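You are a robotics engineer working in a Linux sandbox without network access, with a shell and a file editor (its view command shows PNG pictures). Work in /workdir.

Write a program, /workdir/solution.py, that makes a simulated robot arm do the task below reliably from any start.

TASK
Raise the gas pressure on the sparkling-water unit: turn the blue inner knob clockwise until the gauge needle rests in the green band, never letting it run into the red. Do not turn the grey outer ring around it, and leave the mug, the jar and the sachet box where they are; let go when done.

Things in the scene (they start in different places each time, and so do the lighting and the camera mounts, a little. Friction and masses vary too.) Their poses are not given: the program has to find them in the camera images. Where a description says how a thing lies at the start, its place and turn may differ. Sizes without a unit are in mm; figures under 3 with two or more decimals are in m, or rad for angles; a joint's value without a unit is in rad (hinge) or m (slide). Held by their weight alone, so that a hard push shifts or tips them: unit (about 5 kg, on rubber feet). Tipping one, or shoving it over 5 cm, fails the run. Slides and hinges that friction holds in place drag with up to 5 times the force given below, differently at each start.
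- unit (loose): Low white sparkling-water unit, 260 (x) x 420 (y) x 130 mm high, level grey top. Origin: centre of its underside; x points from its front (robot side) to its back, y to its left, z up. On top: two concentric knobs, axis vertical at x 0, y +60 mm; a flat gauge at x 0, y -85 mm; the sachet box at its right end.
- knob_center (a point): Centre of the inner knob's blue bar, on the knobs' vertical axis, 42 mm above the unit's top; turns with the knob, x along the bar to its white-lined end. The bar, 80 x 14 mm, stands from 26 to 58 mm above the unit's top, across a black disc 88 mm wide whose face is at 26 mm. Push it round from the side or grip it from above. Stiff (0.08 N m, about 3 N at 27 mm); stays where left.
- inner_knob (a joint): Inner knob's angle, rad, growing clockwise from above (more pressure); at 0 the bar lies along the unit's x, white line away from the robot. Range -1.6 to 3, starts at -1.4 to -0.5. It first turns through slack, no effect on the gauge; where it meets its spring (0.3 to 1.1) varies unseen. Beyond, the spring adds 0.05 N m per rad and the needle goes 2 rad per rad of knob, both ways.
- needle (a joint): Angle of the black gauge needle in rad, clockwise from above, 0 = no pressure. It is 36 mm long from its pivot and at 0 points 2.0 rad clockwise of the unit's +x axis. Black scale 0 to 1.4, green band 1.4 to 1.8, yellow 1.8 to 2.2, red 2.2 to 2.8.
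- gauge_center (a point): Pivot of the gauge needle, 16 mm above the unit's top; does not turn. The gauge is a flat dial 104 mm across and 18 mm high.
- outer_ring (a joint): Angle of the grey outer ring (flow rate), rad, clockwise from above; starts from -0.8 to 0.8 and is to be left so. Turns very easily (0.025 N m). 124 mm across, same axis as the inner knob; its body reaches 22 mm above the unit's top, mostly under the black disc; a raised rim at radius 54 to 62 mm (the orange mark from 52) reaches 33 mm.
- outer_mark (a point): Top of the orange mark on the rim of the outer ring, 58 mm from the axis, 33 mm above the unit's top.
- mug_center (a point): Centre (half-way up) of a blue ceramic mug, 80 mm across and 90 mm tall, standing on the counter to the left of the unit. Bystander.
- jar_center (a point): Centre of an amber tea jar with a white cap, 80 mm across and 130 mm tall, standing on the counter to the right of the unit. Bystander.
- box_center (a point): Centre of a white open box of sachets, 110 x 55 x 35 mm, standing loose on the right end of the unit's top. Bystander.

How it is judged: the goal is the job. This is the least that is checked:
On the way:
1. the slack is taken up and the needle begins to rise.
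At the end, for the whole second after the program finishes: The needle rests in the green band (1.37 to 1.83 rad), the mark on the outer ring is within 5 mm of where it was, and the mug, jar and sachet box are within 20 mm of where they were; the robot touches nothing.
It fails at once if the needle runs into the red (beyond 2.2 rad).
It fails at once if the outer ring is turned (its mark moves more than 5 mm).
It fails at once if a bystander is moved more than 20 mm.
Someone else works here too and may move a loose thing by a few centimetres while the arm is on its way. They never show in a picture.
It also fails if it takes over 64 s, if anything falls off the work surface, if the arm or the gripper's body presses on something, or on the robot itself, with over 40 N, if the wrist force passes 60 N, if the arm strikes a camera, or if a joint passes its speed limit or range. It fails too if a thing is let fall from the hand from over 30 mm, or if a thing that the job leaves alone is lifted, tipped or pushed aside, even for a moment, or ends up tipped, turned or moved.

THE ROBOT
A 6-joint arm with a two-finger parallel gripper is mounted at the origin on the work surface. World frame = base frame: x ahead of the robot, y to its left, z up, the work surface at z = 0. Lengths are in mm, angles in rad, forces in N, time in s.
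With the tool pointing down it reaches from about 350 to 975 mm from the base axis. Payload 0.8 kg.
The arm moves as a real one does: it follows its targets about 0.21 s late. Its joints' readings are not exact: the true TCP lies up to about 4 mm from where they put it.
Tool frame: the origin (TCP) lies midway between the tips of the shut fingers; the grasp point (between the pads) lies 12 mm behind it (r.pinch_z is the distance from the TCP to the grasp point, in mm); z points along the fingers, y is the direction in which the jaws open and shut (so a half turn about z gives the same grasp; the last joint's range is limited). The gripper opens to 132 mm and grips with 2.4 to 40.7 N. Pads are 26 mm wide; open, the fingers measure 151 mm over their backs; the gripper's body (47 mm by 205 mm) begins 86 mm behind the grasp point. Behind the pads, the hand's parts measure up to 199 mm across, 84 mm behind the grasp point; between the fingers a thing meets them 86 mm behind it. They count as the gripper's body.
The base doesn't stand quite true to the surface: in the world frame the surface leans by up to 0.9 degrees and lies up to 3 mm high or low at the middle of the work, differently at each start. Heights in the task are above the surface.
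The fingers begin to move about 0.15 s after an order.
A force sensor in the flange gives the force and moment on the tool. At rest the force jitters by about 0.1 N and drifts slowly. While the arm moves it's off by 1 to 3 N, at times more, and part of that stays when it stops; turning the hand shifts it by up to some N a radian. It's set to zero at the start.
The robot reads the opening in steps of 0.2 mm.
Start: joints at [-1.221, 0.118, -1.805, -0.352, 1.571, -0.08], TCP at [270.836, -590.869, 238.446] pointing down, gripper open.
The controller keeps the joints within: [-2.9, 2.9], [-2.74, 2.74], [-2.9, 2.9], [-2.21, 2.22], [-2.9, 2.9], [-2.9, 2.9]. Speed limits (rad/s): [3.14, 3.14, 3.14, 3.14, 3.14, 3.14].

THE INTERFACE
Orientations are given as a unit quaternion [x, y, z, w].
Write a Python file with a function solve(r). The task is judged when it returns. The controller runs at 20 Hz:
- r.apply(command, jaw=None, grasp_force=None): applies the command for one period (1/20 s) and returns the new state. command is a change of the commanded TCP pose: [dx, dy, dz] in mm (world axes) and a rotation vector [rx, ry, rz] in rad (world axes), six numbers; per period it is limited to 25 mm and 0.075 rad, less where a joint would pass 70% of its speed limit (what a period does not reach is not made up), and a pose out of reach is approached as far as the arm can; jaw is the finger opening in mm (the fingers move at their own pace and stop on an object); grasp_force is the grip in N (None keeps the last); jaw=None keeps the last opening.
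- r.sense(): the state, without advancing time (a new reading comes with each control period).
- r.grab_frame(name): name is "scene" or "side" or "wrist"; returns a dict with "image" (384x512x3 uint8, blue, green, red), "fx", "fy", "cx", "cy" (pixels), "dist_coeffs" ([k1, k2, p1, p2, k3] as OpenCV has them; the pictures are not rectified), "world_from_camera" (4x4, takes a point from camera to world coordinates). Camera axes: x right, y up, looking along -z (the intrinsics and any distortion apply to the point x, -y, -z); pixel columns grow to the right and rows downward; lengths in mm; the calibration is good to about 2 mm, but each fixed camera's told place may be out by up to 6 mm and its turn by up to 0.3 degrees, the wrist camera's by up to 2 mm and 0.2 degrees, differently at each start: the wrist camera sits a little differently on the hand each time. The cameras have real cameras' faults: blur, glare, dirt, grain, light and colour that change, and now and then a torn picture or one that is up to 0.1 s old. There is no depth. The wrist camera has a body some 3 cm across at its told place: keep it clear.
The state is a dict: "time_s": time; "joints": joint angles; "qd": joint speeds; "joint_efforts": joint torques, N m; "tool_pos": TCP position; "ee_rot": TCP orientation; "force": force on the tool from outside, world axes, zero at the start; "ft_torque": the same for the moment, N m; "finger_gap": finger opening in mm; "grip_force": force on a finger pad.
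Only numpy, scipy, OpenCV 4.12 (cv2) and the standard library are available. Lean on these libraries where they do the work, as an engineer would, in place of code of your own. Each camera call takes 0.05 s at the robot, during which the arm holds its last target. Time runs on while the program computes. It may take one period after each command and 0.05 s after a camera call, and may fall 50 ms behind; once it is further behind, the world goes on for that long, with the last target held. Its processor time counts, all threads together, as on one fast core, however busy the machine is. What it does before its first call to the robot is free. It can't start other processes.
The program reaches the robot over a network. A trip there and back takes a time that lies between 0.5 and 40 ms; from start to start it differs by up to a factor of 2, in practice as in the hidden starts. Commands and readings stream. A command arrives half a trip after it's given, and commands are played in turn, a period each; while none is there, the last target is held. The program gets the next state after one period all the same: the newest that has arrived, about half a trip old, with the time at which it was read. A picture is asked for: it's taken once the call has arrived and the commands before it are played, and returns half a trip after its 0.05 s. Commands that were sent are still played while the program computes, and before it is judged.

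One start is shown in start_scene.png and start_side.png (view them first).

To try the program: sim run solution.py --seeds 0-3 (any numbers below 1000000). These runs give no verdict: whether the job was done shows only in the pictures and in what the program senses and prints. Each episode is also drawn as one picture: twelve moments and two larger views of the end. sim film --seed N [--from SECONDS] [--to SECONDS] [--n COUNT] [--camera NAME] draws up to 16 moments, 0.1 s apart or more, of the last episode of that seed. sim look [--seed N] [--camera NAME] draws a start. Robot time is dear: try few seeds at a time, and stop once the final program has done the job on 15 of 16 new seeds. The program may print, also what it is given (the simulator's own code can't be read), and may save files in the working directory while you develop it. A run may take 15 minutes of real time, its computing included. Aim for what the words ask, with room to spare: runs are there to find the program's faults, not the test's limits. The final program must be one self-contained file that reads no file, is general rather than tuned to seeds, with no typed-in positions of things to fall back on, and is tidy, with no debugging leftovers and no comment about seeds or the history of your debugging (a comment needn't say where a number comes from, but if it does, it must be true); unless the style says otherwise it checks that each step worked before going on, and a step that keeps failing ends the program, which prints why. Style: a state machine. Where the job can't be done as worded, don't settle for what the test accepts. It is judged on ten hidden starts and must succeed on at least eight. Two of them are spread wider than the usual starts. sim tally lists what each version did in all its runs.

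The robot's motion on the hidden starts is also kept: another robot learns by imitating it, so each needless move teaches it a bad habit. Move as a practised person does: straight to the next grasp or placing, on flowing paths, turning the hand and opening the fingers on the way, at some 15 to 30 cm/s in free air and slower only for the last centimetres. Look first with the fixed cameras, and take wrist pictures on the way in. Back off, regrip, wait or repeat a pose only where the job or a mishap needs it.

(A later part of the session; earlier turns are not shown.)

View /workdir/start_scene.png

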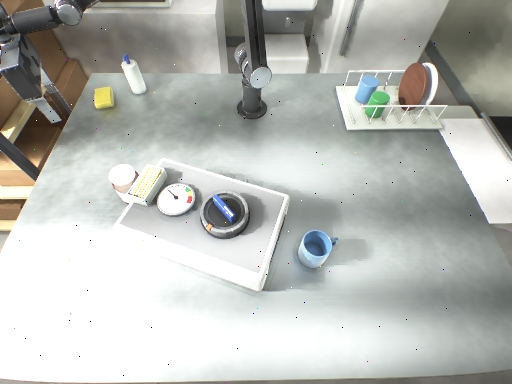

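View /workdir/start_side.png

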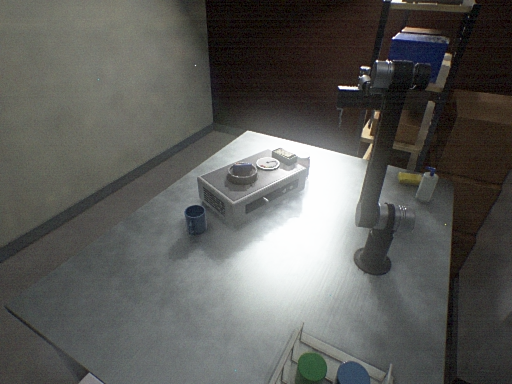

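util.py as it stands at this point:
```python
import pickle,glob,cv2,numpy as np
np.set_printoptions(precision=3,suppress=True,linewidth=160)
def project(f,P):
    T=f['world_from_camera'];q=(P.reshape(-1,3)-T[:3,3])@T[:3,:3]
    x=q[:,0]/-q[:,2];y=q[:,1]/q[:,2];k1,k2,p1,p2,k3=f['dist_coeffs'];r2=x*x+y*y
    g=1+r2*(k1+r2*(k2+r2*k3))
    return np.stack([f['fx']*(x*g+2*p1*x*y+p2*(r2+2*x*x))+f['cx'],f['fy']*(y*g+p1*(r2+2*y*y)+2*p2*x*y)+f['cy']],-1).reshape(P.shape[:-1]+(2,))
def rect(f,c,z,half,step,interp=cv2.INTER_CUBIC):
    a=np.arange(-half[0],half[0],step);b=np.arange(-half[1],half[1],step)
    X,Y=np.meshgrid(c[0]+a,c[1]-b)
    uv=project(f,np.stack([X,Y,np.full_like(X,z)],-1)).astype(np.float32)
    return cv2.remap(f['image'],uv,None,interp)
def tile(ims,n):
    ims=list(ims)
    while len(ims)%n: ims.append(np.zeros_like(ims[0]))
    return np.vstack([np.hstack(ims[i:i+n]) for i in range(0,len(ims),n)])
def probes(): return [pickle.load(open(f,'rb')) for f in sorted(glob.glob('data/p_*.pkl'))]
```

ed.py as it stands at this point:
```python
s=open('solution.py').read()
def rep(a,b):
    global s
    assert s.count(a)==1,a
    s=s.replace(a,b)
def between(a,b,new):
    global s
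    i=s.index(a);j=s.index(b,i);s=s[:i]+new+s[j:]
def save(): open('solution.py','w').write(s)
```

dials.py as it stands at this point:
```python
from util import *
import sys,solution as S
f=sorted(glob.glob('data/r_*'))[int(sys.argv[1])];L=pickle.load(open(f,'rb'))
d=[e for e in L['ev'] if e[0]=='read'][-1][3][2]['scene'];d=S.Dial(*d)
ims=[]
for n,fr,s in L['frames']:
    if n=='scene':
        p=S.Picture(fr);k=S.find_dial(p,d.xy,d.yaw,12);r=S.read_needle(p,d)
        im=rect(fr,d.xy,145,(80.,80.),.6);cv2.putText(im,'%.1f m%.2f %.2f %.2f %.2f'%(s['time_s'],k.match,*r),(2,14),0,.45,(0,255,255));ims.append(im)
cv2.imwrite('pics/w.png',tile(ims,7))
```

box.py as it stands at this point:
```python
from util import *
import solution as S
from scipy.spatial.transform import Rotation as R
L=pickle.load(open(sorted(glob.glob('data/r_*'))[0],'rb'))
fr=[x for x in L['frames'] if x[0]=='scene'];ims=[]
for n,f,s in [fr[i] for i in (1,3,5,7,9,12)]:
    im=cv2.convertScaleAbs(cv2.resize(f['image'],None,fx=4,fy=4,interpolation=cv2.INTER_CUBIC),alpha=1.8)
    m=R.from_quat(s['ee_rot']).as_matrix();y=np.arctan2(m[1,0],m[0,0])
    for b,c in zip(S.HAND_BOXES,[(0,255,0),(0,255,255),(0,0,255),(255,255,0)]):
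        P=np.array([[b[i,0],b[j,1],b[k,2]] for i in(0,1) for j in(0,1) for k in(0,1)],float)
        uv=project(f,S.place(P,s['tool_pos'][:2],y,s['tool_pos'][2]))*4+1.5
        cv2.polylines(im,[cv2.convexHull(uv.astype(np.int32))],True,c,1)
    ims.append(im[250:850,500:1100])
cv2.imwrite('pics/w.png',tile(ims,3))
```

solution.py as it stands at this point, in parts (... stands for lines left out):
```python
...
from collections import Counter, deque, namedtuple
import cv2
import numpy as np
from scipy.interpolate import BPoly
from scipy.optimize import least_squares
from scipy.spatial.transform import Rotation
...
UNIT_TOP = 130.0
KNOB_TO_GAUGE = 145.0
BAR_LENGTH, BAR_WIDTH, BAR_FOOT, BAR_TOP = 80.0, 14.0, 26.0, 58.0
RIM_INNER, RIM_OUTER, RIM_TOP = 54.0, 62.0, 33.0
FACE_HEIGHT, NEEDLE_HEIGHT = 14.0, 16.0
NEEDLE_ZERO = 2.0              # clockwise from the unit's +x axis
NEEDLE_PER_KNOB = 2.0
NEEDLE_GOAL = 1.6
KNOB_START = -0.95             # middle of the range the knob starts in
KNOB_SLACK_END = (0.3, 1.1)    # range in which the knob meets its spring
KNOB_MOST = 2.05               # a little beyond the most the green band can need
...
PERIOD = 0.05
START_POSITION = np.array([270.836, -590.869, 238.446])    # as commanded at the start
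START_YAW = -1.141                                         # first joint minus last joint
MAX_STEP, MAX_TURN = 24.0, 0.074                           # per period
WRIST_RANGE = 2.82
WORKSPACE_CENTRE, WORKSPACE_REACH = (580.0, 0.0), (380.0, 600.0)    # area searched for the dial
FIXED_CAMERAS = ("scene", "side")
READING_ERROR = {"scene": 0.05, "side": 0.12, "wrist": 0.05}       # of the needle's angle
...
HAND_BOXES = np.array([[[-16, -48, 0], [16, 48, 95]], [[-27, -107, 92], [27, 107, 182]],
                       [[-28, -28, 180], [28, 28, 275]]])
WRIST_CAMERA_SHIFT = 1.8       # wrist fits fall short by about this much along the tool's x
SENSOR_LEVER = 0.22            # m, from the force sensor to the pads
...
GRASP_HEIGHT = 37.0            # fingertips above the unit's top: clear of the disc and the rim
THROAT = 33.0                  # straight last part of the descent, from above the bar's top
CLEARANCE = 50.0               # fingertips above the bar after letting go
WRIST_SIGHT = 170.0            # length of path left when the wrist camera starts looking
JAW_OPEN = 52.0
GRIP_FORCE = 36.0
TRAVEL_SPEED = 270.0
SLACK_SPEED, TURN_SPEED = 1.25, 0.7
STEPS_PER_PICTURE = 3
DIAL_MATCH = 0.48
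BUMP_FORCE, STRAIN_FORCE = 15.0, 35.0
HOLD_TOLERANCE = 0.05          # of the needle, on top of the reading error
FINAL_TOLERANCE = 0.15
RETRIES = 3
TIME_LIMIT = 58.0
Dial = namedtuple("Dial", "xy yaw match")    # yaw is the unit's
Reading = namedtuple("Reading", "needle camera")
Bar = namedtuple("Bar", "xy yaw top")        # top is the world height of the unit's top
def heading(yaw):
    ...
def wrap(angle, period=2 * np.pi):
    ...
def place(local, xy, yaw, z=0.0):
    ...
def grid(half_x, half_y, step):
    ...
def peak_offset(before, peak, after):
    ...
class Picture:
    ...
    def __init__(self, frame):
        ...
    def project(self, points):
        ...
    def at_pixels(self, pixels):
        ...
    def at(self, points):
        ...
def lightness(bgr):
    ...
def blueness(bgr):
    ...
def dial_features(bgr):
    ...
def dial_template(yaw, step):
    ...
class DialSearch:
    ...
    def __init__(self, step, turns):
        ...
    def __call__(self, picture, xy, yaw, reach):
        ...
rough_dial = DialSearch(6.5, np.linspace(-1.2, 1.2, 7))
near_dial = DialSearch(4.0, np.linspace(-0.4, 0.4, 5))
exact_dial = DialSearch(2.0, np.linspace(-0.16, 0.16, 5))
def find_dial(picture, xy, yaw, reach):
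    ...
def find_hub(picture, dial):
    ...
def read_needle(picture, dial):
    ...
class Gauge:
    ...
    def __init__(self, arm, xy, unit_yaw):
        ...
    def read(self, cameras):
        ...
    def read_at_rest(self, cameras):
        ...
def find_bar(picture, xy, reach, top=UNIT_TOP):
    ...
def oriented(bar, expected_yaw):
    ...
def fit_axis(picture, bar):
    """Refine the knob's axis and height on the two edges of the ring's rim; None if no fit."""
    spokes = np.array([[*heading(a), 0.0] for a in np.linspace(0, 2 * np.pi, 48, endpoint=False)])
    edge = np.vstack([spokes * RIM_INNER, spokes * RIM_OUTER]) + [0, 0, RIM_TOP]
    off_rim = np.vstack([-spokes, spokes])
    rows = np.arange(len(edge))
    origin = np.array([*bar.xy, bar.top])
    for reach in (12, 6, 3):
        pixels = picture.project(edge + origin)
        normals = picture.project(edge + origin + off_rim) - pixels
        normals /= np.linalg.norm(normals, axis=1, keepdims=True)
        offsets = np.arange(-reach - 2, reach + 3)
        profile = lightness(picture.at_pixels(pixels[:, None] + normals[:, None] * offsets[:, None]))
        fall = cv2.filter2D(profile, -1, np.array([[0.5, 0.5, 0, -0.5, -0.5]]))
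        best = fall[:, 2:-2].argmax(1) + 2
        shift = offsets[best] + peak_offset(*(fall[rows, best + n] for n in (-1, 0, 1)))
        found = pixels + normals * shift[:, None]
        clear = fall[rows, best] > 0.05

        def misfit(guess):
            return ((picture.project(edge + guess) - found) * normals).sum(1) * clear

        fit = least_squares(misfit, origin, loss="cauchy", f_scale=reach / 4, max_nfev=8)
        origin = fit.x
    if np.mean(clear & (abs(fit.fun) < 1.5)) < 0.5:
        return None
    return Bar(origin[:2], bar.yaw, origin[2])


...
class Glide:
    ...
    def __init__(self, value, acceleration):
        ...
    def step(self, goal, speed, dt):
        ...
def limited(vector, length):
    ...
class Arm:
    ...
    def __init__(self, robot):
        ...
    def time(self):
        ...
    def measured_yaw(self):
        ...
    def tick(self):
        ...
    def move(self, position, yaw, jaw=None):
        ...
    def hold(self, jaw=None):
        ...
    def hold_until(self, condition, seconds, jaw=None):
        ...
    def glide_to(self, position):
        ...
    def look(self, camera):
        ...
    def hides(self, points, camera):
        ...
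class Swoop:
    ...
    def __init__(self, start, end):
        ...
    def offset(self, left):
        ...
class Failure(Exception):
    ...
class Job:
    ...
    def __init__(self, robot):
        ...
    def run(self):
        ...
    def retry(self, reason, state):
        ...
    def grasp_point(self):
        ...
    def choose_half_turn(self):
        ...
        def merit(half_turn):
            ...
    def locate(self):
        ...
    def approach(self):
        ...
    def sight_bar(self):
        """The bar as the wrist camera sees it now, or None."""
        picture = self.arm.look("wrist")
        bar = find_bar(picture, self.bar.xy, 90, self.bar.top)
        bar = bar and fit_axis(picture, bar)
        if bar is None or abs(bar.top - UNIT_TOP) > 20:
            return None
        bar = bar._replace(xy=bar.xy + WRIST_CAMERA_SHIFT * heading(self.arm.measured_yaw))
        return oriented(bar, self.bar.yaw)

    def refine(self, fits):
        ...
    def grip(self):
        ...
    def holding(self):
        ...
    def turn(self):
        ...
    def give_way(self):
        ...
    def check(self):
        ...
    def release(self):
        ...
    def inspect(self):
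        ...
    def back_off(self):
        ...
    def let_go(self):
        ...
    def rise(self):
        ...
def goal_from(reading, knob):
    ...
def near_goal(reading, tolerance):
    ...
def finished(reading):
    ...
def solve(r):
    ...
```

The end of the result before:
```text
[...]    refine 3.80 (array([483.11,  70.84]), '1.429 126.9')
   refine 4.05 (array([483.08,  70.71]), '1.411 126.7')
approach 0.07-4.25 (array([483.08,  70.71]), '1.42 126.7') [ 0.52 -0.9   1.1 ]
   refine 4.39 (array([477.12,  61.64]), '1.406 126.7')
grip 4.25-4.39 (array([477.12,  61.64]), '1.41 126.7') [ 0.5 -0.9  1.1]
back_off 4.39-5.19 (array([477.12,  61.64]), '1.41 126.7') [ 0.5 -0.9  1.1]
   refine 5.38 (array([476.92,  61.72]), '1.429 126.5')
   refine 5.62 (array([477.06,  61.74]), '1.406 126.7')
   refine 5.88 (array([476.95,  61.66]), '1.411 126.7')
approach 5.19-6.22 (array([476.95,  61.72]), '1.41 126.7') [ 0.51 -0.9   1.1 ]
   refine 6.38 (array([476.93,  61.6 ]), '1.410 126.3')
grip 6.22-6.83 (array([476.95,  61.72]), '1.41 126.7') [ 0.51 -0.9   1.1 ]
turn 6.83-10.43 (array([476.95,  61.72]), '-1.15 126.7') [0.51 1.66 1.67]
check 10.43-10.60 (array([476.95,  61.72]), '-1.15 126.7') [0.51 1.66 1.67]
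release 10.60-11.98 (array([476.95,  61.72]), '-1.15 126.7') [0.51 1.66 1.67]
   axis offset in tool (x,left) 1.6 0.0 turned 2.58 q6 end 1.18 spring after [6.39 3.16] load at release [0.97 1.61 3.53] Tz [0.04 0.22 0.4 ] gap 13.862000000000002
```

```bash
cd /workdir; cat > marg.py <<'E'
from util import *
import types,sys
src=open('solution.py').read().replace("    if np.mean(clear &","    global DBG;DBG=np.mean(clear & (abs(fit.fun) < 1.5))\n    if np.mean(clear &")
S=types.ModuleType('S');exec(src,S.__dict__);ims=[]
for f in sorted(glob.glob('data/r_*'))[-int(sys.argv[1]):]:
    L=pickle.load(open(f,'rb'));bar=S.Bar(*[e for e in L['ev'] if e[0]=='approach'][-1][3][0]);o=[]
    for n,fr,s in L['frames']:
        if n!='wrist':continue
        d=np.linalg.norm(s['tool_pos'][:2]-bar.xy);p=S.Picture(fr);b=S.find_bar(p,bar.xy,90,bar.top)
        k=b and S.fit_axis(p,b);o.append('%d:%s'%(d,'%.2f'%S.DBG if b else '--'))
        if not k and d<50: ims.append(fr['image'])
    print(' '.join(o))
if ims: cv2.imwrite('pics/w.png',tile(ims,3))
E
python3 marg.py 14
```

View /workdir/pics/w.png

```text
164:-- 129:0.57 78:0.85 36:0.89 16:0.85 4:0.79 0:0.77
141:-- 108:-- 64:0.76 29:0.95 12:0.88 1:0.80
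145:-- 104:-- 66:-- 29:0.93 12:0.95 4:0.85 1:0.82
140:-- 106:0.73 58:0.95 29:0.86 11:0.81 2:0.77
135:-- 97:-- 53:0.80 27:0.95 10:0.92 0:0.84
147:-- 106:-- 68:-- 31:0.92 14:0.93 5:0.86 1:0.81
137:-- 98:-- 54:0.78 29:0.95 8:0.91 1:0.82
147:-- 104:-- 66:-- 33:0.97 14:0.89 3:0.77
159:-- 118:-- 74:-- 45:0.95 19:0.85 0:0.79 2:0.74
133:-- 92:-- 55:0.86 21:0.92 8:0.89 1:0.82
156:-- 114:-- 76:-- 42:0.94 20:0.93 5:0.83 2:0.79
135:-- 106:-- 71:-- 52:0.96 42:0.92 19:0.77 5:0.68 0:--
123:-- 82:-- 50:0.96 29:0.94 9:0.79 1:0.74 2:0.57 105:-- 106:-- 106:-- 95:-- 69:0.73 30:0.74 12:0.72 2:0.80 0:0.75 97:0.27 99:0.34
83:-- 52:0.86 18:0.95 6:0.86 9:0.72 11:0.74 10:0.65 10:0.73 11:0.76 2:0.77 0:0.68
```

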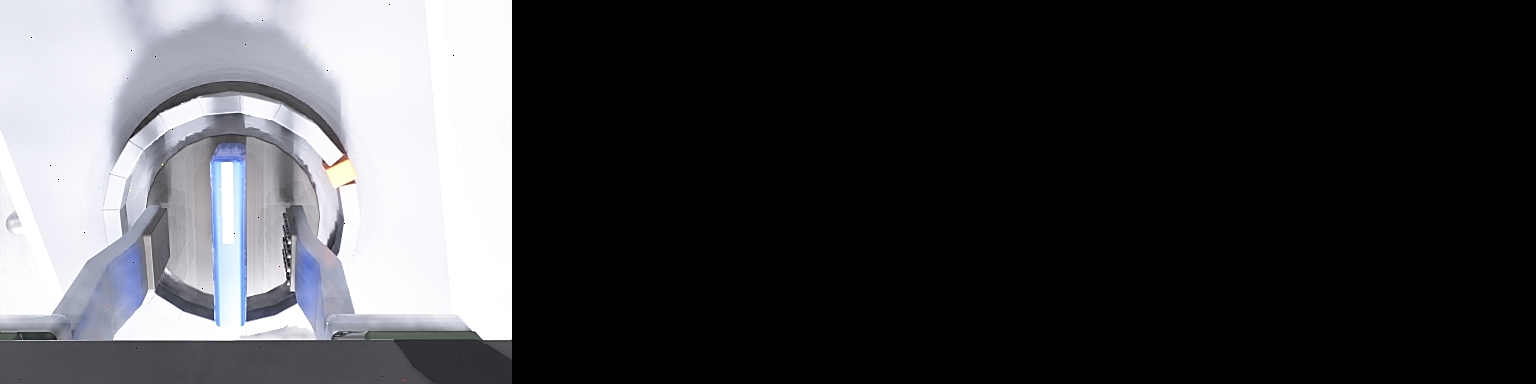

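```bash
cd /workdir; python3 - <<'E'
from ed import *
rep('''        bar = find_bar(picture, self.bar.xy, 90, self.bar.top)
        bar = bar and fit_axis(picture, bar)
''','''        # Glare can wash the blue out; the rim is then sought where it is expected.
        bar = fit_axis(picture, find_bar(picture, self.bar.xy, 90, self.bar.top) or self.bar)
''')
save()
E
sed -i 's/b=S.find_bar(p,bar.xy,90,bar.top)/b=S.find_bar(p,bar.xy,90,bar.top) or bar._replace(xy=bar.xy+(3,-4))/; s/k=b and S.fit_axis(p,b);o.append(.*$/k=S.fit_axis(p,b);o.append("%d:%.2f%s"%(d,S.DBG,"(%.1f)"%np.linalg.norm(k.xy-bar.xy) if k else ""))/' marg.py; python3 marg.py 14; cat solution.py; awk 'length>100' solution.py
```

```text
164:0.52(4.5) 129:0.57(0.5) 78:0.85(1.2) 36:0.89(0.2) 16:0.85(0.0) 4:0.79(0.0) 0:0.77(0.1)
141:0.33 108:0.65(0.7) 64:0.76(0.1) 29:0.95(0.5) 12:0.88(0.0) 1:0.80(0.0)
145:0.29 104:0.69(1.0) 66:0.74(0.5) 29:0.93(0.4) 12:0.95(0.2) 4:0.85(0.0) 1:0.82(0.1)
140:0.48 106:0.73(0.4) 58:0.95(0.7) 29:0.86(0.2) 11:0.81(0.0) 2:0.77(0.1)
135:0.38 97:0.67(1.2) 53:0.80(1.8) 27:0.95(0.1) 10:0.92(0.0) 0:0.84(0.1)
147:0.23 106:0.62(1.2) 68:0.72(1.7) 31:0.92(1.5) 14:0.93(1.7) 5:0.86(1.9) 1:0.81(1.8)
137:0.38 98:0.67(0.7) 54:0.78(0.6) 29:0.95(1.8) 8:0.91(1.8) 1:0.82(1.8)
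147:0.30 104:0.67(1.9) 66:0.76(1.3) 33:0.97(1.7) 14:0.89(2.0) 3:0.77(1.8)
159:0.35 118:0.69(2.2) 74:0.78(1.6) 45:0.95(1.9) 19:0.85(1.5) 0:0.79(1.8) 2:0.74(1.8)
133:0.54(2.7) 92:0.70(2.5) 55:0.86(1.4) 21:0.92(1.6) 8:0.89(1.8) 1:0.82(1.9)
156:0.46 114:0.65(1.9) 76:0.69(1.4) 42:0.94(1.2) 20:0.93(1.9) 5:0.83(1.7) 2:0.79(1.9)
135:0.20 106:0.10 71:0.14 52:0.96(2.2) 42:0.92(1.7) 19:0.77(1.8) 5:0.68(1.8) 0:0.58(1.9)
123:0.53(4.3) 82:0.70(4.2) 50:0.96(4.5) 29:0.94(4.2) 9:0.79(3.8) 1:0.74(4.0) 2:0.57(4.1) 105:0.57(2.0) 106:0.60(2.0) 106:0.62(1.7) 95:0.61(1.8) 69:0.73(1.9) 30:0.74(2.1) 12:0.72(1.8) 2:0.80(1.8) 0:0.75(1.9) 97:0.27 99:0.34
83:0.67(9.1) 52:0.86(8.7) 18:0.95(9.3) 6:0.86(9.1) 9:0.72(9.4) 11:0.74(9.3) 10:0.65(1.9) 10:0.73(1.8) 11:0.76(1.8) 2:0.77(1.9) 0:0.68(1.9)
"""Raise the pressure on the sparkling-water unit until the needle rests in the green band.

The scene camera finds the gauge and the knob. The wrist camera refines the knob's axis on the
way in. The hand grips the blue bar from above and turns it in one sweep while the fixed cameras
read the needle, then lets go and rises. Lengths are in mm, angles in rad, times in s.
"""
from collections import Counter, deque, namedtuple

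import cv2
import numpy as np
from scipy.interpolate import BPoly
from scipy.optimize import least_squares
from scipy.spatial.transform import Rotation

cv2.setNumThreads(1)

# The unit. Heights are above its top.
UNIT_TOP = 130.0
KNOB_TO_GAUGE = 145.0
BAR_LENGTH, BAR_WIDTH, BAR_FOOT, BAR_TOP = 80.0, 14.0, 26.0, 58.0
RIM_INNER, RIM_OUTER, RIM_TOP = 54.0, 62.0, 33.0
FACE_HEIGHT, NEEDLE_HEIGHT = 14.0, 16.0
NEEDLE_ZERO = 2.0              # clockwise from the unit's +x axis
NEEDLE_PER_KNOB = 2.0
NEEDLE_GOAL = 1.6
KNOB_START = -0.95             # middle of the range the knob starts in
KNOB_SLACK_END = (0.3, 1.1)    # range in which the knob meets its spring
KNOB_MOST = 2.05               # a little beyond the most the green band can need

# The robot.
PERIOD = 0.05
START_POSITION = np.array([270.836, -590.869, 238.446])    # as commanded at the start
START_YAW = -1.141                                         # first joint minus last joint
MAX_STEP, MAX_TURN = 24.0, 0.074                           # per period
WRIST_RANGE = 2.82
WORKSPACE_CENTRE, WORKSPACE_REACH = (580.0, 0.0), (380.0, 600.0)    # area searched for the dial
FIXED_CAMERAS = ("scene", "side")
READING_ERROR = {"scene": 0.05, "side": 0.12, "wrist": 0.05}       # of the needle's angle
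# Boxes around the fingers, the gripper's body and the wrist, as two corners each: along the
# tool's x, across it, and up from the TCP.
HAND_BOXES = np.array([[[-16, -48, 0], [16, 48, 95]], [[-27, -107, 92], [27, 107, 182]],
                       [[-28, -28, 180], [28, 28, 275]]])
WRIST_CAMERA_SHIFT = 1.8       # wrist fits fall short by about this much along the tool's x
SENSOR_LEVER = 0.22            # m, from the force sensor to the pads

# How the job is done.
GRASP_HEIGHT = 37.0            # fingertips above the unit's top: clear of the disc and the rim
THROAT = 33.0                  # straight last part of the descent, from above the bar's top
CLEARANCE = 50.0               # fingertips above the bar after letting go
WRIST_SIGHT = 170.0            # length of path left when the wrist camera starts looking
JAW_OPEN = 52.0
GRIP_FORCE = 36.0
TRAVEL_SPEED = 270.0
SLACK_SPEED, TURN_SPEED = 1.25, 0.7
STEPS_PER_PICTURE = 3
DIAL_MATCH = 0.48
BUMP_FORCE, STRAIN_FORCE = 15.0, 35.0
HOLD_TOLERANCE = 0.05          # of the needle, on top of the reading error
FINAL_TOLERANCE = 0.15
RETRIES = 3
TIME_LIMIT = 58.0

Dial = namedtuple("Dial", "xy yaw match")    # yaw is the unit's
Reading = namedtuple("Reading", "needle camera")
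Bar = namedtuple("Bar", "xy yaw top")        # top is the world height of the unit's top


def heading(yaw):
    return np.array([np.cos(yaw), np.sin(yaw)])


def wrap(angle, period=2 * np.pi):
    return (angle + period / 2) % period - period / 2


def place(local, xy, yaw, z=0.0):
    """World points of the points `local` (..., 3) of a level frame."""
    c, s = heading(yaw)
    return local @ np.array([[c, s, 0], [-s, c, 0], [0, 0, 1]]) + [xy[0], xy[1], z]


def grid(half_x, half_y, step):
    """Level grid of points around the origin; x grows with the column, y with the row."""
    nx, ny = round(half_x / step), round(half_y / step)
    x, y = np.meshgrid(np.arange(-nx, nx + 1) * step, np.arange(-ny, ny + 1) * step)
    return np.dstack([x, y, np.zeros_like(x)])


def peak_offset(before, peak, after):
    """Place of a parabola's vertex relative to the middle one of three samples."""
    return np.clip(0.5 * (after - before) / np.maximum(2 * peak - before - after, 1e-9), -1, 1)


# ---------------------------------------------------------------------------- pictures

class Picture:
    """A camera frame that can be looked up at world points."""

    def __init__(self, frame):
        image = frame["image"]
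        smooth = cv2.medianBlur(image, 3)
        speck = cv2.absdiff(image, smooth) > 90
        self.image = np.where(speck, smooth, image).astype(np.float32)
        self.pose = np.asarray(frame["world_from_camera"], float)
        self.focal = np.array([frame["fx"], frame["fy"]])
        self.centre = np.array([frame["cx"], frame["cy"]])
        self.distortion = frame["dist_coeffs"]

    def project(self, points):
        """Pixels of world points (cv2.projectPoints is too slow for whole grids)."""
        p = (points - self.pose[:3, 3]) @ self.pose[:3, :3]
        depth = np.maximum(-p[..., 2], 1.0)
        x, y = p[..., 0] / depth, -p[..., 1] / depth
        k1, k2, p1, p2, k3 = self.distortion
        r2 = np.minimum(x * x + y * y, 1.6)
        gain = 1 + r2 * (k1 + r2 * (k2 + r2 * k3))
        bent = np.stack([x * gain + 2 * p1 * x * y + p2 * (r2 + 2 * x * x),
                         y * gain + 2 * p2 * x * y + p1 * (r2 + 2 * y * y)], -1)
        return bent * self.focal + self.centre

    def at_pixels(self, pixels):
        return cv2.remap(self.image, pixels.astype(np.float32), None, cv2.INTER_LINEAR,
                         borderMode=cv2.BORDER_REPLICATE)

    def at(self, points):
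        return self.at_pixels(self.project(points))


def lightness(bgr):
    return np.log(bgr.mean(-1) + 10)


def blueness(bgr):
    b, g, r = np.moveaxis(bgr, -1, 0)
    return (b - (g + r) / 2) / (b + g + 30)


def dial_features(bgr):
    """Lightness and two colour contrasts, none of which scales with the exposure."""
    b, g, r = np.moveaxis(np.log(bgr + 10), -1, 0)
    features = np.dstack([(b + g + r) / 3, 2 * (r - g), (r + g) / 2 - b])
    return features - features.mean((0, 1))


# ---------------------------------------------------------------------------- the gauge

def dial_template(yaw, step):
    """The dial without its needle, seen from above and turned by `yaw`."""
    fine = 4
    size = (2 * round(52 / step) + 1) * fine
    x, y = np.meshgrid(*2 * [(np.arange(size) - (size - 1) / 2) * step / fine])
    radius = np.hypot(x, y)
    reading = (yaw - NEEDLE_ZERO - np.arctan2(y, x)) % (2 * np.pi)
    image = np.full((size, size, 3), 85, np.float32)
    image[radius < 52] = 120
    image[radius < 47.5] = 200
    image[radius < 6] = 50
    image[(radius > 36) & (radius < 43) & (reading < 1.4)] = 145
    for start, end, colour in ((1.4, 1.8, (80, 150, 60)), (1.8, 2.2, (70, 175, 200)),
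                               (2.2, 2.8, (60, 60, 185))):
        image[(radius > 31) & (radius < 43) & (reading > start) & (reading < end)] = colour
    image = cv2.GaussianBlur(image, (0, 0), 1.5 * fine / step)
    return dial_features(cv2.resize(image, (size // fine,) * 2, interpolation=cv2.INTER_AREA))


class DialSearch:
    """Template search for the dial over a set of turns around a guessed pose."""

    def __init__(self, step, turns):
        self.step, self.turns = step, turns
        self.templates = [dial_template(turn, step) for turn in turns]

    def __call__(self, picture, xy, yaw, reach):
        points = place(grid(reach[0] + 52, reach[1] + 52, self.step), xy, yaw,
                       UNIT_TOP + FACE_HEIGHT)
        view = dial_features(picture.at(points))
        scores = np.array([cv2.matchTemplate(view, template, cv2.TM_CCOEFF_NORMED)
                           for template in self.templates])
        index = np.array(np.unravel_index(scores.argmax(), scores.shape))
        padded = np.pad(scores, 1, mode="reflect")
        k, row, col = index + [peak_offset(*(padded[tuple(index + 1 + n * axis)] for n in (-1, 0, 1)))
                               for axis in np.eye(3, dtype=int)]
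        shift = np.array([col - scores.shape[2] // 2, row - scores.shape[1] // 2, 0]) * self.step
        turn = np.interp(k, np.arange(len(self.turns)), self.turns)
        return Dial(place(shift, xy, yaw)[:2], yaw + turn, float(scores.max()))


rough_dial = DialSearch(6.5, np.linspace(-1.2, 1.2, 7))
near_dial = DialSearch(4.0, np.linspace(-0.4, 0.4, 5))
exact_dial = DialSearch(2.0, np.linspace(-0.16, 0.16, 5))


def find_dial(picture, xy, yaw, reach):
    dial = near_dial(picture, xy, yaw, (reach, reach))
    return exact_dial(picture, dial.xy, dial.yaw, (6, 6))


def find_hub(picture, dial):
    """Middle of the needle's dark hub, which stands proud of the face."""
    points = place(grid(12, 12, 1.0), dial.xy, dial.yaw, UNIT_TOP + NEEDLE_HEIGHT)
    light = cv2.GaussianBlur(lightness(picture.at(points)), (0, 0), 2.0)[6:-6, 6:-6]
    weight = np.clip(light.min() + 0.3 * np.ptp(light) - light, 1e-9, None)
    return np.tensordot(weight, points[6:-6, 6:-6, :2]) / weight.sum()


def read_needle(picture, dial):
    """Angle and contrast of the darkest thin spoke on the dial, and the runner-up's contrast."""
    hub = find_hub(picture, dial)
    angles = np.arange(-0.4, 3.0, 0.025)
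    spoke = (grid(8.0, 6.0, 2.0)[::3] + [20.0, 0, 0]).reshape(-1, 3)
    points = np.array([place(spoke, hub, dial.yaw - NEEDLE_ZERO - angle, UNIT_TOP + NEEDLE_HEIGHT)
                       for angle in angles])
    left, middle, right = np.split(lightness(picture.at(points)), 3, axis=1)
    contrast = np.sort(np.minimum(left, right) - middle, axis=1)[:, 1:-1].mean(1)
    best = contrast.argmax()
    near = abs(angles - angles[best]) < 0.3
    weight = np.clip(contrast - 0.5 * contrast[best], 1e-9, None) * near
    return weight @ angles / weight.sum(), contrast[best], contrast[~near].max()


class Gauge:
    """Reads the needle, keeping the best dial pose that each camera has seen."""

    def __init__(self, arm, xy, unit_yaw):
        self.arm = arm
        self.xy = xy
        self.dials = dict.fromkeys(READING_ERROR, Dial(xy, unit_yaw, 0.0))
        self.misses = Counter()         # unreadable pictures in a row, per camera
        middle = grid(24, 24, 12).reshape(-1, 3)
        self.face = place(middle, xy, unit_yaw, UNIT_TOP + FACE_HEIGHT)

    def read(self, cameras):
        """Reading from one picture by the best-placed of the cameras, or None."""
        clear = [camera for camera in cameras if not self.arm.hides(self.face, camera)]
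        if not clear:
            return None
        camera = min(clear, key=lambda name: self.misses[name] // 2)
        picture = self.arm.look(camera)
        self.misses[camera] += 1
        if self.arm.hides(self.face, camera):
            return None
        known = self.dials[camera]
        seen = find_dial(picture, known.xy, known.yaw, 12 if known.match else 32)
        if seen.match < max(DIAL_MATCH, known.match - 0.2):
            return None
        if seen.match > known.match - 0.04:
            self.dials[camera] = seen._replace(match=max(seen.match, known.match))
        needle, contrast, runner_up = read_needle(picture, self.dials[camera])
        if contrast < max(0.1, 3 * runner_up):
            return None
        self.misses[camera] = 0
        return Reading(needle, camera)

    def read_at_rest(self, cameras):
        """Reading on which two pictures agree, or None."""
        needles = []
        for _ in range(6):
            reading = self.read(cameras)
            if reading is None:
                continue
            for earlier in needles:
                if abs(reading.needle - earlier) < READING_ERROR[reading.camera]:
                    return reading._replace(needle=(reading.needle + earlier) / 2)
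            needles.append(reading.needle)
        return None


# ---------------------------------------------------------------------------- the knob

def find_bar(picture, xy, reach, top=UNIT_TOP):
    """Rough pose of the blue bar within `reach` of `xy`, or None. Its yaw is modulo a half turn."""
    step = 2.0
    points = place(grid(reach + 50, reach + 50, step), xy, 0.0, top + (BAR_FOOT + BAR_TOP) / 2)
    blue = cv2.GaussianBlur(blueness(picture.at(points)), (0, 0), 1.0)
    floor = np.median(blue)
    peak = blue[np.linalg.norm(points[..., :2] - xy, axis=-1) < reach].max()
    if peak - floor < 0.06:
        return None
    mask = (blue > floor + 0.4 * (peak - floor)).astype(np.uint8)
    mask = cv2.morphologyEx(mask, cv2.MORPH_CLOSE, np.ones((5, 5), np.uint8))
    bars = []
    for outline in cv2.findContours(mask, cv2.RETR_EXTERNAL, cv2.CHAIN_APPROX_NONE)[0]:
        (col, row), (a, b), degrees = cv2.minAreaRect(outline)
        centre = points[0, 0, :2] + np.array([col, row]) * step
        if 65 < max(a, b) * step < 120 and 8 < min(a, b) * step < 52:
            bars.append(Bar(centre, np.radians(degrees) + (a < b) * np.pi / 2, top))
    bars = [bar for bar in bars if np.linalg.norm(bar.xy - xy) < reach]
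    return min(bars, key=lambda bar: np.linalg.norm(bar.xy - xy), default=None)


def oriented(bar, expected_yaw):
    """The bar with its half-turn ambiguity resolved."""
    return bar._replace(yaw=expected_yaw + wrap(bar.yaw - expected_yaw, np.pi))


def fit_axis(picture, bar):
    """Refine the knob's axis and height on the two edges of the ring's rim; None if no fit."""
    spokes = np.array([[*heading(a), 0.0] for a in np.linspace(0, 2 * np.pi, 48, endpoint=False)])
    edge = np.vstack([spokes * RIM_INNER, spokes * RIM_OUTER]) + [0, 0, RIM_TOP]
    off_rim = np.vstack([-spokes, spokes])
    rows = np.arange(len(edge))
    origin = np.array([*bar.xy, bar.top])
    for reach in (12, 6, 3):
        pixels = picture.project(edge + origin)
        normals = picture.project(edge + origin + off_rim) - pixels
        normals /= np.linalg.norm(normals, axis=1, keepdims=True)
        offsets = np.arange(-reach - 2, reach + 3)
< truncated lines 322-389 >
...ition, yaw, jaw=None):
        """Command one period's step towards a pose."""
        if self.time > TIME_LIMIT:
            raise Failure("out of time")
        step = limited(position - self.position, MAX_STEP)
        turn = float(np.clip(yaw - self.yaw, -MAX_TURN, MAX_TURN))
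        self.state = self.robot.apply([*step, 0.0, 0.0, turn], jaw=jaw, grasp_force=GRIP_FORCE)
        self.position, self.yaw = self.position + step, self.yaw + turn

    def hold(self, jaw=None):
        self.move(self.position, self.yaw, jaw)

    def hold_until(self, condition, seconds, jaw=None):
        deadline = self.time + seconds
        while not condition():
            if self.time > deadline:
                return False
            self.hold(jaw)
        return True

    def glide_to(self, position):
        """Move in a straight line, returning as the hand arrives."""
        line = Glide(self.position, 700.0)
        deadline = self.time + 3.0
        while np.linalg.norm(self.state["tool_pos"] - position) > 8:
            if self.time > deadline:
                raise Failure("the arm doesn't reach its target")
            self.move(line.step(position, 170.0, self.tick()), self.yaw)

    def look(self, camera):
        frame = self.robot.grab_frame(camera)
        self.state = self.robot.sense()
        picture = Picture(frame)
        if camera in FIXED_CAMERAS:
            self.viewpoints[camera] = picture.pose[:3, 3]
        return picture

    def hides(self, points, camera):
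        """Whether the hand is between a fixed camera and any of the points."""
        if camera not in self.viewpoints:
            return False
        shares = np.linspace(0, 0.7, 100)[:, None, None]
        rays = points + shares * (self.viewpoints[camera] - points)
        local = place(rays - self.state["tool_pos"], (0, 0), -self.measured_yaw)
        return any(((low < local) & (local < high)).all(-1).any() for low, high in HAND_BOXES)


class Swoop:
    """An arc from `start` that ends in a straight drop onto `end`, addressed by length left."""

    def __init__(self, start, end):
        mouth = end + [0, 0, THROAT]
        span = np.linalg.norm((mouth - start)[:2])
        arch = min(1.0, span / 300)
        controls = np.array([start, start + [*(0.45 * (mouth - start)[:2]), 45 * arch],
                             mouth + [0, 0, 140 * arch], mouth])
        points = np.vstack([BPoly(controls[:, None], [0, 1])(np.linspace(0, 1, 100)), end])[::-1]
        self.offsets = points - end
        self.left = np.r_[0, np.cumsum(np.linalg.norm(np.diff(points, axis=0), axis=1))]
        self.length = self.left[-1]

    def offset(self, left):
        return np.array([np.interp(left, self.left, axis) for axis in self.offsets.T])


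# ---------------------------------------------------------------------------- the job

class Failure(Exception):
    """The job can't go on."""


class Job:
    """State machine: each state is a method that returns the next state, or None when done."""

    def __init__(self, robot):
        self.arm = Arm(robot)
        self.bar = None                 # its yaw points to the white-lined end
        self.knob = KNOB_START          # last known angle of the knob
        self.knob_goal = KNOB_SLACK_END[0] + NEEDLE_GOAL / NEEDLE_PER_KNOB    # never too far
        self.half_turn = 0.0            # bar yaw minus hand yaw
        self.free_moment = None         # sensor's moment just before gripping
        self.gauge = None
        self.mishaps = Counter()

    def run(self):
        state = self.locate
        while state:
            state = state()

    def retry(self, reason, state):
        self.mishaps[reason] += 1
        if self.mishaps[reason] > RETRIES:
            raise Failure(reason)
        print(f"{reason}; trying again")
        return state

    def grasp_point(self):
        return np.array([*self.bar.xy, self.bar.top + GRASP_HEIGHT])

    def choose_half_turn(self):
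        """Of the two equal grasps, the nearer one that lets the last joint do the whole turn."""
        turn_needed = KNOB_MOST - self.knob
        bearing = np.arctan2(self.bar.xy[1], self.bar.xy[0])

        def merit(half_turn):
            hand_yaw = self.bar.yaw - half_turn
            last_joint = bearing - hand_yaw
            return (abs(last_joint) < WRIST_RANGE, min(WRIST_RANGE - last_joint, turn_needed),
                    -abs(hand_yaw - self.arm.yaw))

        return max((0.0, np.pi, -np.pi), key=merit)

    def locate(self):
        """Find the dial with a fixed camera, and the bar beside it."""
        for camera in ("scene", "scene", "side"):
            picture = self.arm.look(camera)
            dial = rough_dial(picture, WORKSPACE_CENTRE, 0.0, WORKSPACE_REACH)
            dial = find_dial(picture, dial.xy, dial.yaw, 12)
            bar = find_bar(picture, dial.xy + KNOB_TO_GAUGE * heading(dial.yaw + np.pi / 2), 30)
            if dial.match > DIAL_MATCH and bar:
                self.bar = oriented(bar, dial.yaw - self.knob)
                self.knob = dial.yaw - self.bar.yaw
                return self.approach
        return self.retry("gauge and knob not found", self.locate)

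    def approach(self):
        """Swoop down around the bar, steering by wrist pictures taken on the way."""
        arm = self.arm
        self.half_turn = self.choose_half_turn()
        path = Swoop(arm.position, self.grasp_point())
        left = Glide(path.length, 700.0)
        aim = Glide(self.grasp_point(), 500.0)
        yaw = Glide(arm.yaw, 4.0)
        yaw_speed = np.clip(abs(self.bar.yaw - self.half_turn - arm.yaw) * TRAVEL_SPEED
                            / (0.8 * path.length + 1), 0.6, 1.45)
        fits, fit_time, steps = [], arm.time, 0
        resting_force = None            # set once the fingers are cleared to pass the bar's top

        while left.value > 1.0:
            steps += 1
            if not 15 < left.value < WRIST_SIGHT:
                fit_time = arm.time
            elif steps % STEPS_PER_PICTURE == 0 and self.refine(fits):
                fit_time = arm.time
            hand_yaw = self.bar.yaw - self.half_turn
            aim_error = np.linalg.norm(aim.value - self.grasp_point())
            on_course = len(fits) >= 2 and aim_error < 6 and abs(arm.yaw - hand_yaw) < 0.15

            if resting_force is None:
                if on_course and left.value < THROAT + 5:
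                    resting_force = arm.state["force"]
                elif arm.time - fit_time > 2.5:
                    self.rise()
                    return self.retry("the wrist camera doesn't see the knob", self.locate)
            elif aim_error > 12:
                return self.retry("the knob moved away", self.back_off)
            elif np.linalg.norm(arm.state["force"] - resting_force) > BUMP_FORCE:
                return self.retry("the fingers met something on the way down", self.back_off)

            dt = arm.tick()
            speed = np.interp(left.value, (THROAT, 140, 300), (75, 150, TRAVEL_SPEED))
            left.step(0.0 if on_course or resting_force is not None else THROAT, speed, dt)
            arm.move(aim.step(self.grasp_point(), 120.0, dt) + path.offset(left.value),
                     yaw.step(hand_yaw, yaw_speed, dt), JAW_OPEN if steps > 8 else None)
        return self.grip

    def sight_bar(self):
        """The bar as the wrist camera sees it now, or None."""
        picture = self.arm.look("wrist")
        # Glare can wash the blue out; the rim is then sought where it is expected.
        bar = fit_axis(picture, find_bar(picture, self.bar.xy, 90, self.bar.top) or self.bar)
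        if bar is None or abs(bar.top - UNIT_TOP) > 20:
            return None
        bar = bar._replace(xy=bar.xy + WRIST_CAMERA_SHIFT * heading(self.arm.measured_yaw))
        return oriented(bar, self.bar.yaw)

    def refine(self, fits):
        """Update the bar from a wrist picture. `fits` holds the latest fits that agree."""
        bar = self.sight_bar()
        if bar is None:
            return False
        if fits and np.linalg.norm(bar.xy - fits[-1].xy) > 6:
            fits.clear()
        fits.append(bar)
        self.bar = Bar(*(np.median(values, axis=0) for values in zip(*fits[-3:])))
        return True

    def grip(self):
        """Make sure that the knob is still there, and close on the bar as the hand comes to rest."""
        arm = self.arm
        point, hand_yaw = self.grasp_point(), self.bar.yaw - self.half_turn
        deadline = arm.time + 1.5
        arm.move(point, hand_yaw)
        seen = self.sight_bar()
        if seen and np.linalg.norm(seen.xy - self.bar.xy) > 6:
            self.bar = seen
            return self.retry("the knob moved away", self.back_off)
        while np.linalg.norm(arm.state["tool_pos"] - point) > 8:
            if arm.time > deadline:
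                arm.position = np.array(arm.state["tool_pos"])
                return self.retry("the hand didn't reach the bar", self.back_off)
            arm.move(point, hand_yaw)
        self.free_moment = arm.state["ft_torque"]
        if not arm.hold_until(self.holding, 1.5, jaw=0.0):
            return self.retry("the bar is not between the fingers", self.back_off)
        unit_yaw = self.bar.yaw + self.knob
        self.gauge = Gauge(arm, self.bar.xy + KNOB_TO_GAUGE * heading(unit_yaw - np.pi / 2), unit_yaw)
        return self.turn

    def holding(self):
        state = self.arm.state
        return -4 < state["finger_gap"] - BAR_WIDTH < 4 and state["grip_force"] > 0.4 * GRIP_FORCE

    def turn(self):
        """Turn in one sweep to where the needle readings put the middle of the green band."""
        arm = self.arm
        unit_yaw = self.bar.yaw + self.knob
        zero_yaw = unit_yaw - self.half_turn            # hand yaw at knob angle 0
        command = Glide(zero_yaw - arm.yaw, 3.5)
        wrist_stop = self.knob + WRIST_RANGE - arm.state["joints"][5]
        goals = deque(2 * [self.knob_goal], maxlen=3)
        resting_force, steps, rises_seen = arm.state["force"], 0, 0

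        while True:
            steps += 1
            reading, knob_before = None, zero_yaw - arm.measured_yaw
            if command.value > KNOB_SLACK_END[0] and steps % STEPS_PER_PICTURE == 0:
                # The coarser side view is not wanted once the scene view has seen the rise.
                reading = self.gauge.read(("scene",) if rises_seen >= 2 else FIXED_CAMERAS)
            self.knob = zero_yaw - arm.measured_yaw
            self.bar = self.bar._replace(yaw=unit_yaw - self.knob)
            if reading:
                rises_seen += reading.camera == "scene" and reading.needle > 0.15
                goals.append(goal_from(reading, (knob_before + self.knob) / 2))
                self.knob_goal = np.median(goals)
            goal = min(self.knob_goal, wrist_stop)

            if not self.holding():
                return self.retry("the bar slipped in the fingers", self.back_off)
            if np.linalg.norm(arm.state["force"] - resting_force) > STRAIN_FORCE:
                return self.retry("the hand strains against the knob", self.back_off)
            if abs(self.knob - goal) < 0.02 and abs(command.value - goal) < 0.01:
                if goal < self.knob_goal - 0.03:
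                    return self.retry("the last joint is at the end of its range", self.back_off)
                return self.check

            speed = np.interp(command.value, (0.0, 0.5), (SLACK_SPEED, TURN_SPEED))
            arm.move(arm.position + self.give_way(),
                     zero_yaw - command.step(goal, speed, arm.tick()))

    def give_way(self):
        """Sideways step that lets a hand gripping slightly off the axis swing round it.

        The side force is taken from the moment, whose zero drifts far less than the force's.
        """
        state = self.arm.state
        moment = state["ft_torque"] - self.free_moment
        force = np.array([-moment[1], moment[0], 0.0]) / SENSOR_LEVER
        deflection = (state["tool_pos"] - self.arm.position) * [1, 1, 0]
        return 0.3 * deflection + limited(0.04 * (force - limited(force, 2.0)), 0.6)

    def check(self):
        """Confirm the reading while still holding the bar, if a camera has the dial in view."""
        reading = self.gauge.read_at_rest(FIXED_CAMERAS)
        if reading and not near_goal(reading, HOLD_TOLERANCE + READING_ERROR[reading.camera]):
            self.knob_goal = goal_from(reading, self.knob)
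            return self.retry("the needle is off the middle of the green band", self.turn)
        return self.release

    def release(self):
        """Let go, rise clear and take a last look at the needle."""
        self.let_go()
        self.rise()
        reading = self.gauge.read_at_rest(FIXED_CAMERAS)
        if reading and near_goal(reading, FINAL_TOLERANCE):
            return finished(reading)
        return self.inspect

    def inspect(self):
        """Settle a doubtful result by bringing the wrist camera over the dial."""
        self.arm.glide_to(np.array([*(self.gauge.xy - 45 * heading(self.arm.yaw)),
                                    self.arm.position[2]]))
        reading = self.gauge.read_at_rest(("wrist",))
        if reading is None:
            return self.retry("the needle can't be read", self.inspect)
        if near_goal(reading, FINAL_TOLERANCE):
            return finished(reading)
        self.knob_goal = goal_from(reading, self.knob)
        return self.retry("the needle is not in the green band", self.approach)

    def back_off(self):
        """Get clear of the knob after a mishap, to grip it anew."""
        self.let_go()
        self.rise()
        return self.approach

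    def let_go(self):
        arm = self.arm
        if not arm.hold_until(lambda: arm.state["finger_gap"] > BAR_WIDTH + 6, 1.5, jaw=JAW_OPEN):
            raise Failure("the fingers don't open")

    def rise(self):
        self.arm.glide_to(np.array([*self.arm.position[:2], self.bar.top + BAR_TOP + CLEARANCE]))


def goal_from(reading, knob):
    """Knob angle for mid-green, from a reading taken at `knob`; a lower bound in the slack."""
    return min(knob + (NEEDLE_GOAL - max(reading.needle, 0.0)) / NEEDLE_PER_KNOB, KNOB_MOST)


def near_goal(reading, tolerance):
    return abs(reading.needle - NEEDLE_GOAL) < tolerance


def finished(reading):
    print(f"done: the {reading.camera} camera reads the needle at {reading.needle:.2f} rad")


def solve(r):
    job = Job(r)
    try:
        job.run()
    except Failure as failure:
        print(f"stopped: {failure}")
        k, row, col = index + [peak_offset(*(padded[tuple(index + 1 + n * axis)] for n in (-1, 0, 1)))
        profile = lightness(picture.at_pixels(pixels[:, None] + normals[:, None] * offsets[:, None]))
        """Make sure that the knob is still there, and close on the bar as the hand comes to rest."""
        self.gauge = Gauge(arm, self.bar.xy + KNOB_TO_GAUGE * heading(unit_yaw - np.pi / 2), unit_yaw)
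```

```bash
cd /workdir; python3 - <<'E'
from ed import *
rep('''        k, row, col = index + [peak_offset(*(padded[tuple(index + 1 + n * axis)] for n in (-1, 0, 1)))
                               for axis in np.eye(3, dtype=int)]
''','''        around = [[padded[tuple(index + 1 + n * axis)] for axis in np.eye(3, dtype=int)]
                  for n in (-1, 0, 1)]
        k, row, col = index + peak_offset(*np.array(around))
''')
rep('''        profile = lightness(picture.at_pixels(pixels[:, None] + normals[:, None] * offsets[:, None]))
''','''        across = pixels[:, None] + normals[:, None] * offsets[:, None]
        profile = lightness(picture.at_pixels(across))
''')
rep('Make sure that the knob is still there, and close on the bar as the hand comes to rest.','Make sure the knob is still there, and close on the bar as the hand comes to rest.')
rep('''        self.gauge = Gauge(arm, self.bar.xy + KNOB_TO_GAUGE * heading(unit_yaw - np.pi / 2), unit_yaw)
''','''        gauge_xy = self.bar.xy + KNOB_TO_GAUGE * heading(unit_yaw - np.pi / 2)
        self.gauge = Gauge(arm, gauge_xy, unit_yaw)
''')
rep("if 65 < max(a, b) * step < 120 and 8 < min(a, b) * step < 52:","if 0.8 < max(a, b) * step / BAR_LENGTH < 1.5 and 8 < min(a, b) * step < 52:")
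rep("    spoke = (grid(8.0","    # Three parallel lines: one on the needle and one on the face to either side of it.\n    spoke = (grid(8.0")
rep("JAW_OPEN if steps > 8 else None)","JAW_OPEN)")
rep('''            on_course = len(fits) >= 2 and aim_error < 6 and abs(arm.yaw - hand_yaw) < 0.15
''','''            on_course = (len(fits) >= 2 and arm.time - fit_time < 0.8
                         and aim_error < 6 and abs(arm.yaw - hand_yaw) < 0.15)
''')
rep('''            raise Failure(reason)
        print''','''            print(f"stopped: {reason}")
            return self.give_up
        print''')
rep('''    def let_go(self):''','''    def give_up(self):
        """Leave the knob alone and end the program."""
        if self.bar:
            self.let_go()
            self.rise()

    def let_go(self):''')
rep("        resting_force, steps, rises_seen = arm.state[\"force\"], 0, 0\n\n        while True:","        resting_force, steps, rises_seen = arm.state[\"force\"], 0, 0\n        deadline = arm.time + 10.0\n\n        while arm.time < deadline:")
rep('''command.step(goal, speed, arm.tick()))
''','''command.step(goal, speed, arm.tick()))
        return self.retry("the knob doesn't reach its goal", self.back_off)
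''')
rep('''def finished(reading):
''','''def finished(reading):
    """Report the result; there is no next state."""
''')
rep('''    def hold(self, jaw=None):
        self.move(self.position, self.yaw, jaw)

    def hold_until(self, condition, seconds, jaw=None):
''','''    def hold_until(self, condition, seconds, jaw):
        """Keep the pose and order the fingers; False if the condition isn't met in time."""
''')
rep("            self.hold(jaw)\n","            self.move(self.position, self.yaw, jaw)\n")
save()
E
awk 'length>100' solution.py; python3 -c "import solution"
cat > ver.py <<'E'
from util import *
import solution as S
def mark(fr,bar):
    p=S.Picture(fr);b=S.fit_axis(p,S.find_bar(p,bar.xy,60) or bar)
    if not b: return None
    a=np.arange(0,2*np.pi,.005);P=np.stack([np.cos(a),np.sin(a),0*a],-1)[None]*np.array([56,58,60.])[:,None,None]+[*b.xy,b.top+33]
    c=p.at(P).mean(0);w=np.clip((c[:,2]-c[:,0])/(c[:,2]+c[:,0]+20)-.12,0,None)>0
    return np.angle((w*np.exp(1j*a)).sum()) if w.sum()>20 else None
ims=[]
for f in sorted(glob.glob('data/r_*'))[1:]:
    L=pickle.load(open(f,'rb'));bar=S.Bar(*[e for e in L['ev'] if e[0]=='approach'][-1][3][0])
    t=[e for e in L['ev'] if e[0]=='approach'][0][2]
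    a=mark([x[1] for x in L['frames'] if x[0]=='wrist' and x[2]['time_s']<t][-2],bar);b=mark(L['end']['wrist'],bar)
    print('mark moved mm',None if a is None or b is None else round(58*S.wrap(a-b),2))
    i0,i1=[cv2.cvtColor(x['image'],cv2.COLOR_BGR2GRAY) for x in (L['frames'][0][1],L['end']['scene'])]
    ims.append(cv2.convertScaleAbs(np.dstack([i0,i0,i1])[110:340,60:440],alpha=1.3))
cv2.imwrite('pics/w.png',tile(ims[:12],4))
E
python3 ver.py; python3 -c "
from util import probes
from solution import *
for d in probes():
    p=Picture(d['scene'][0]);a=rough_dial(p,WORKSPACE_CENTRE,0.,WORKSPACE_REACH);b=find_dial(p,a.xy,a.yaw,12);k=b.xy+145*heading(b.yaw+np.pi/2);bar=find_bar(p,k,30);print(round(b.match,2),(bar.xy-k).round(),end='; ')"
```

View /workdir/pics/w.png

```text
mark moved mm -0.43
mark moved mm 0.29
mark moved mm None
mark moved mm 0.14
mark moved mm 0.43
mark moved mm 0.14
mark moved mm 0.0
mark moved mm 0.0
mark moved mm None
mark moved mm -0.39
mark moved mm None
mark moved mm None
mark moved mm -0.14
0.83 [ 3. -3.]; 0.87 [-3. -0.]; 0.82 [ 3. -3.]; 0.84 [ 0. -2.]; 0.85 [-0. -2.]; 0.88 [ 2. -1.]; 0.83 [ 4. -3.]; 0.87 [ 2. -2.]; 0.86 [ 0. -2.]; 0.9 [3. 2.]; 0.85 [-1. -3.]; 0.86 [-2. -1.]; 0.83 [1. 1.]; 0.89 [ 0. -1.];
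```

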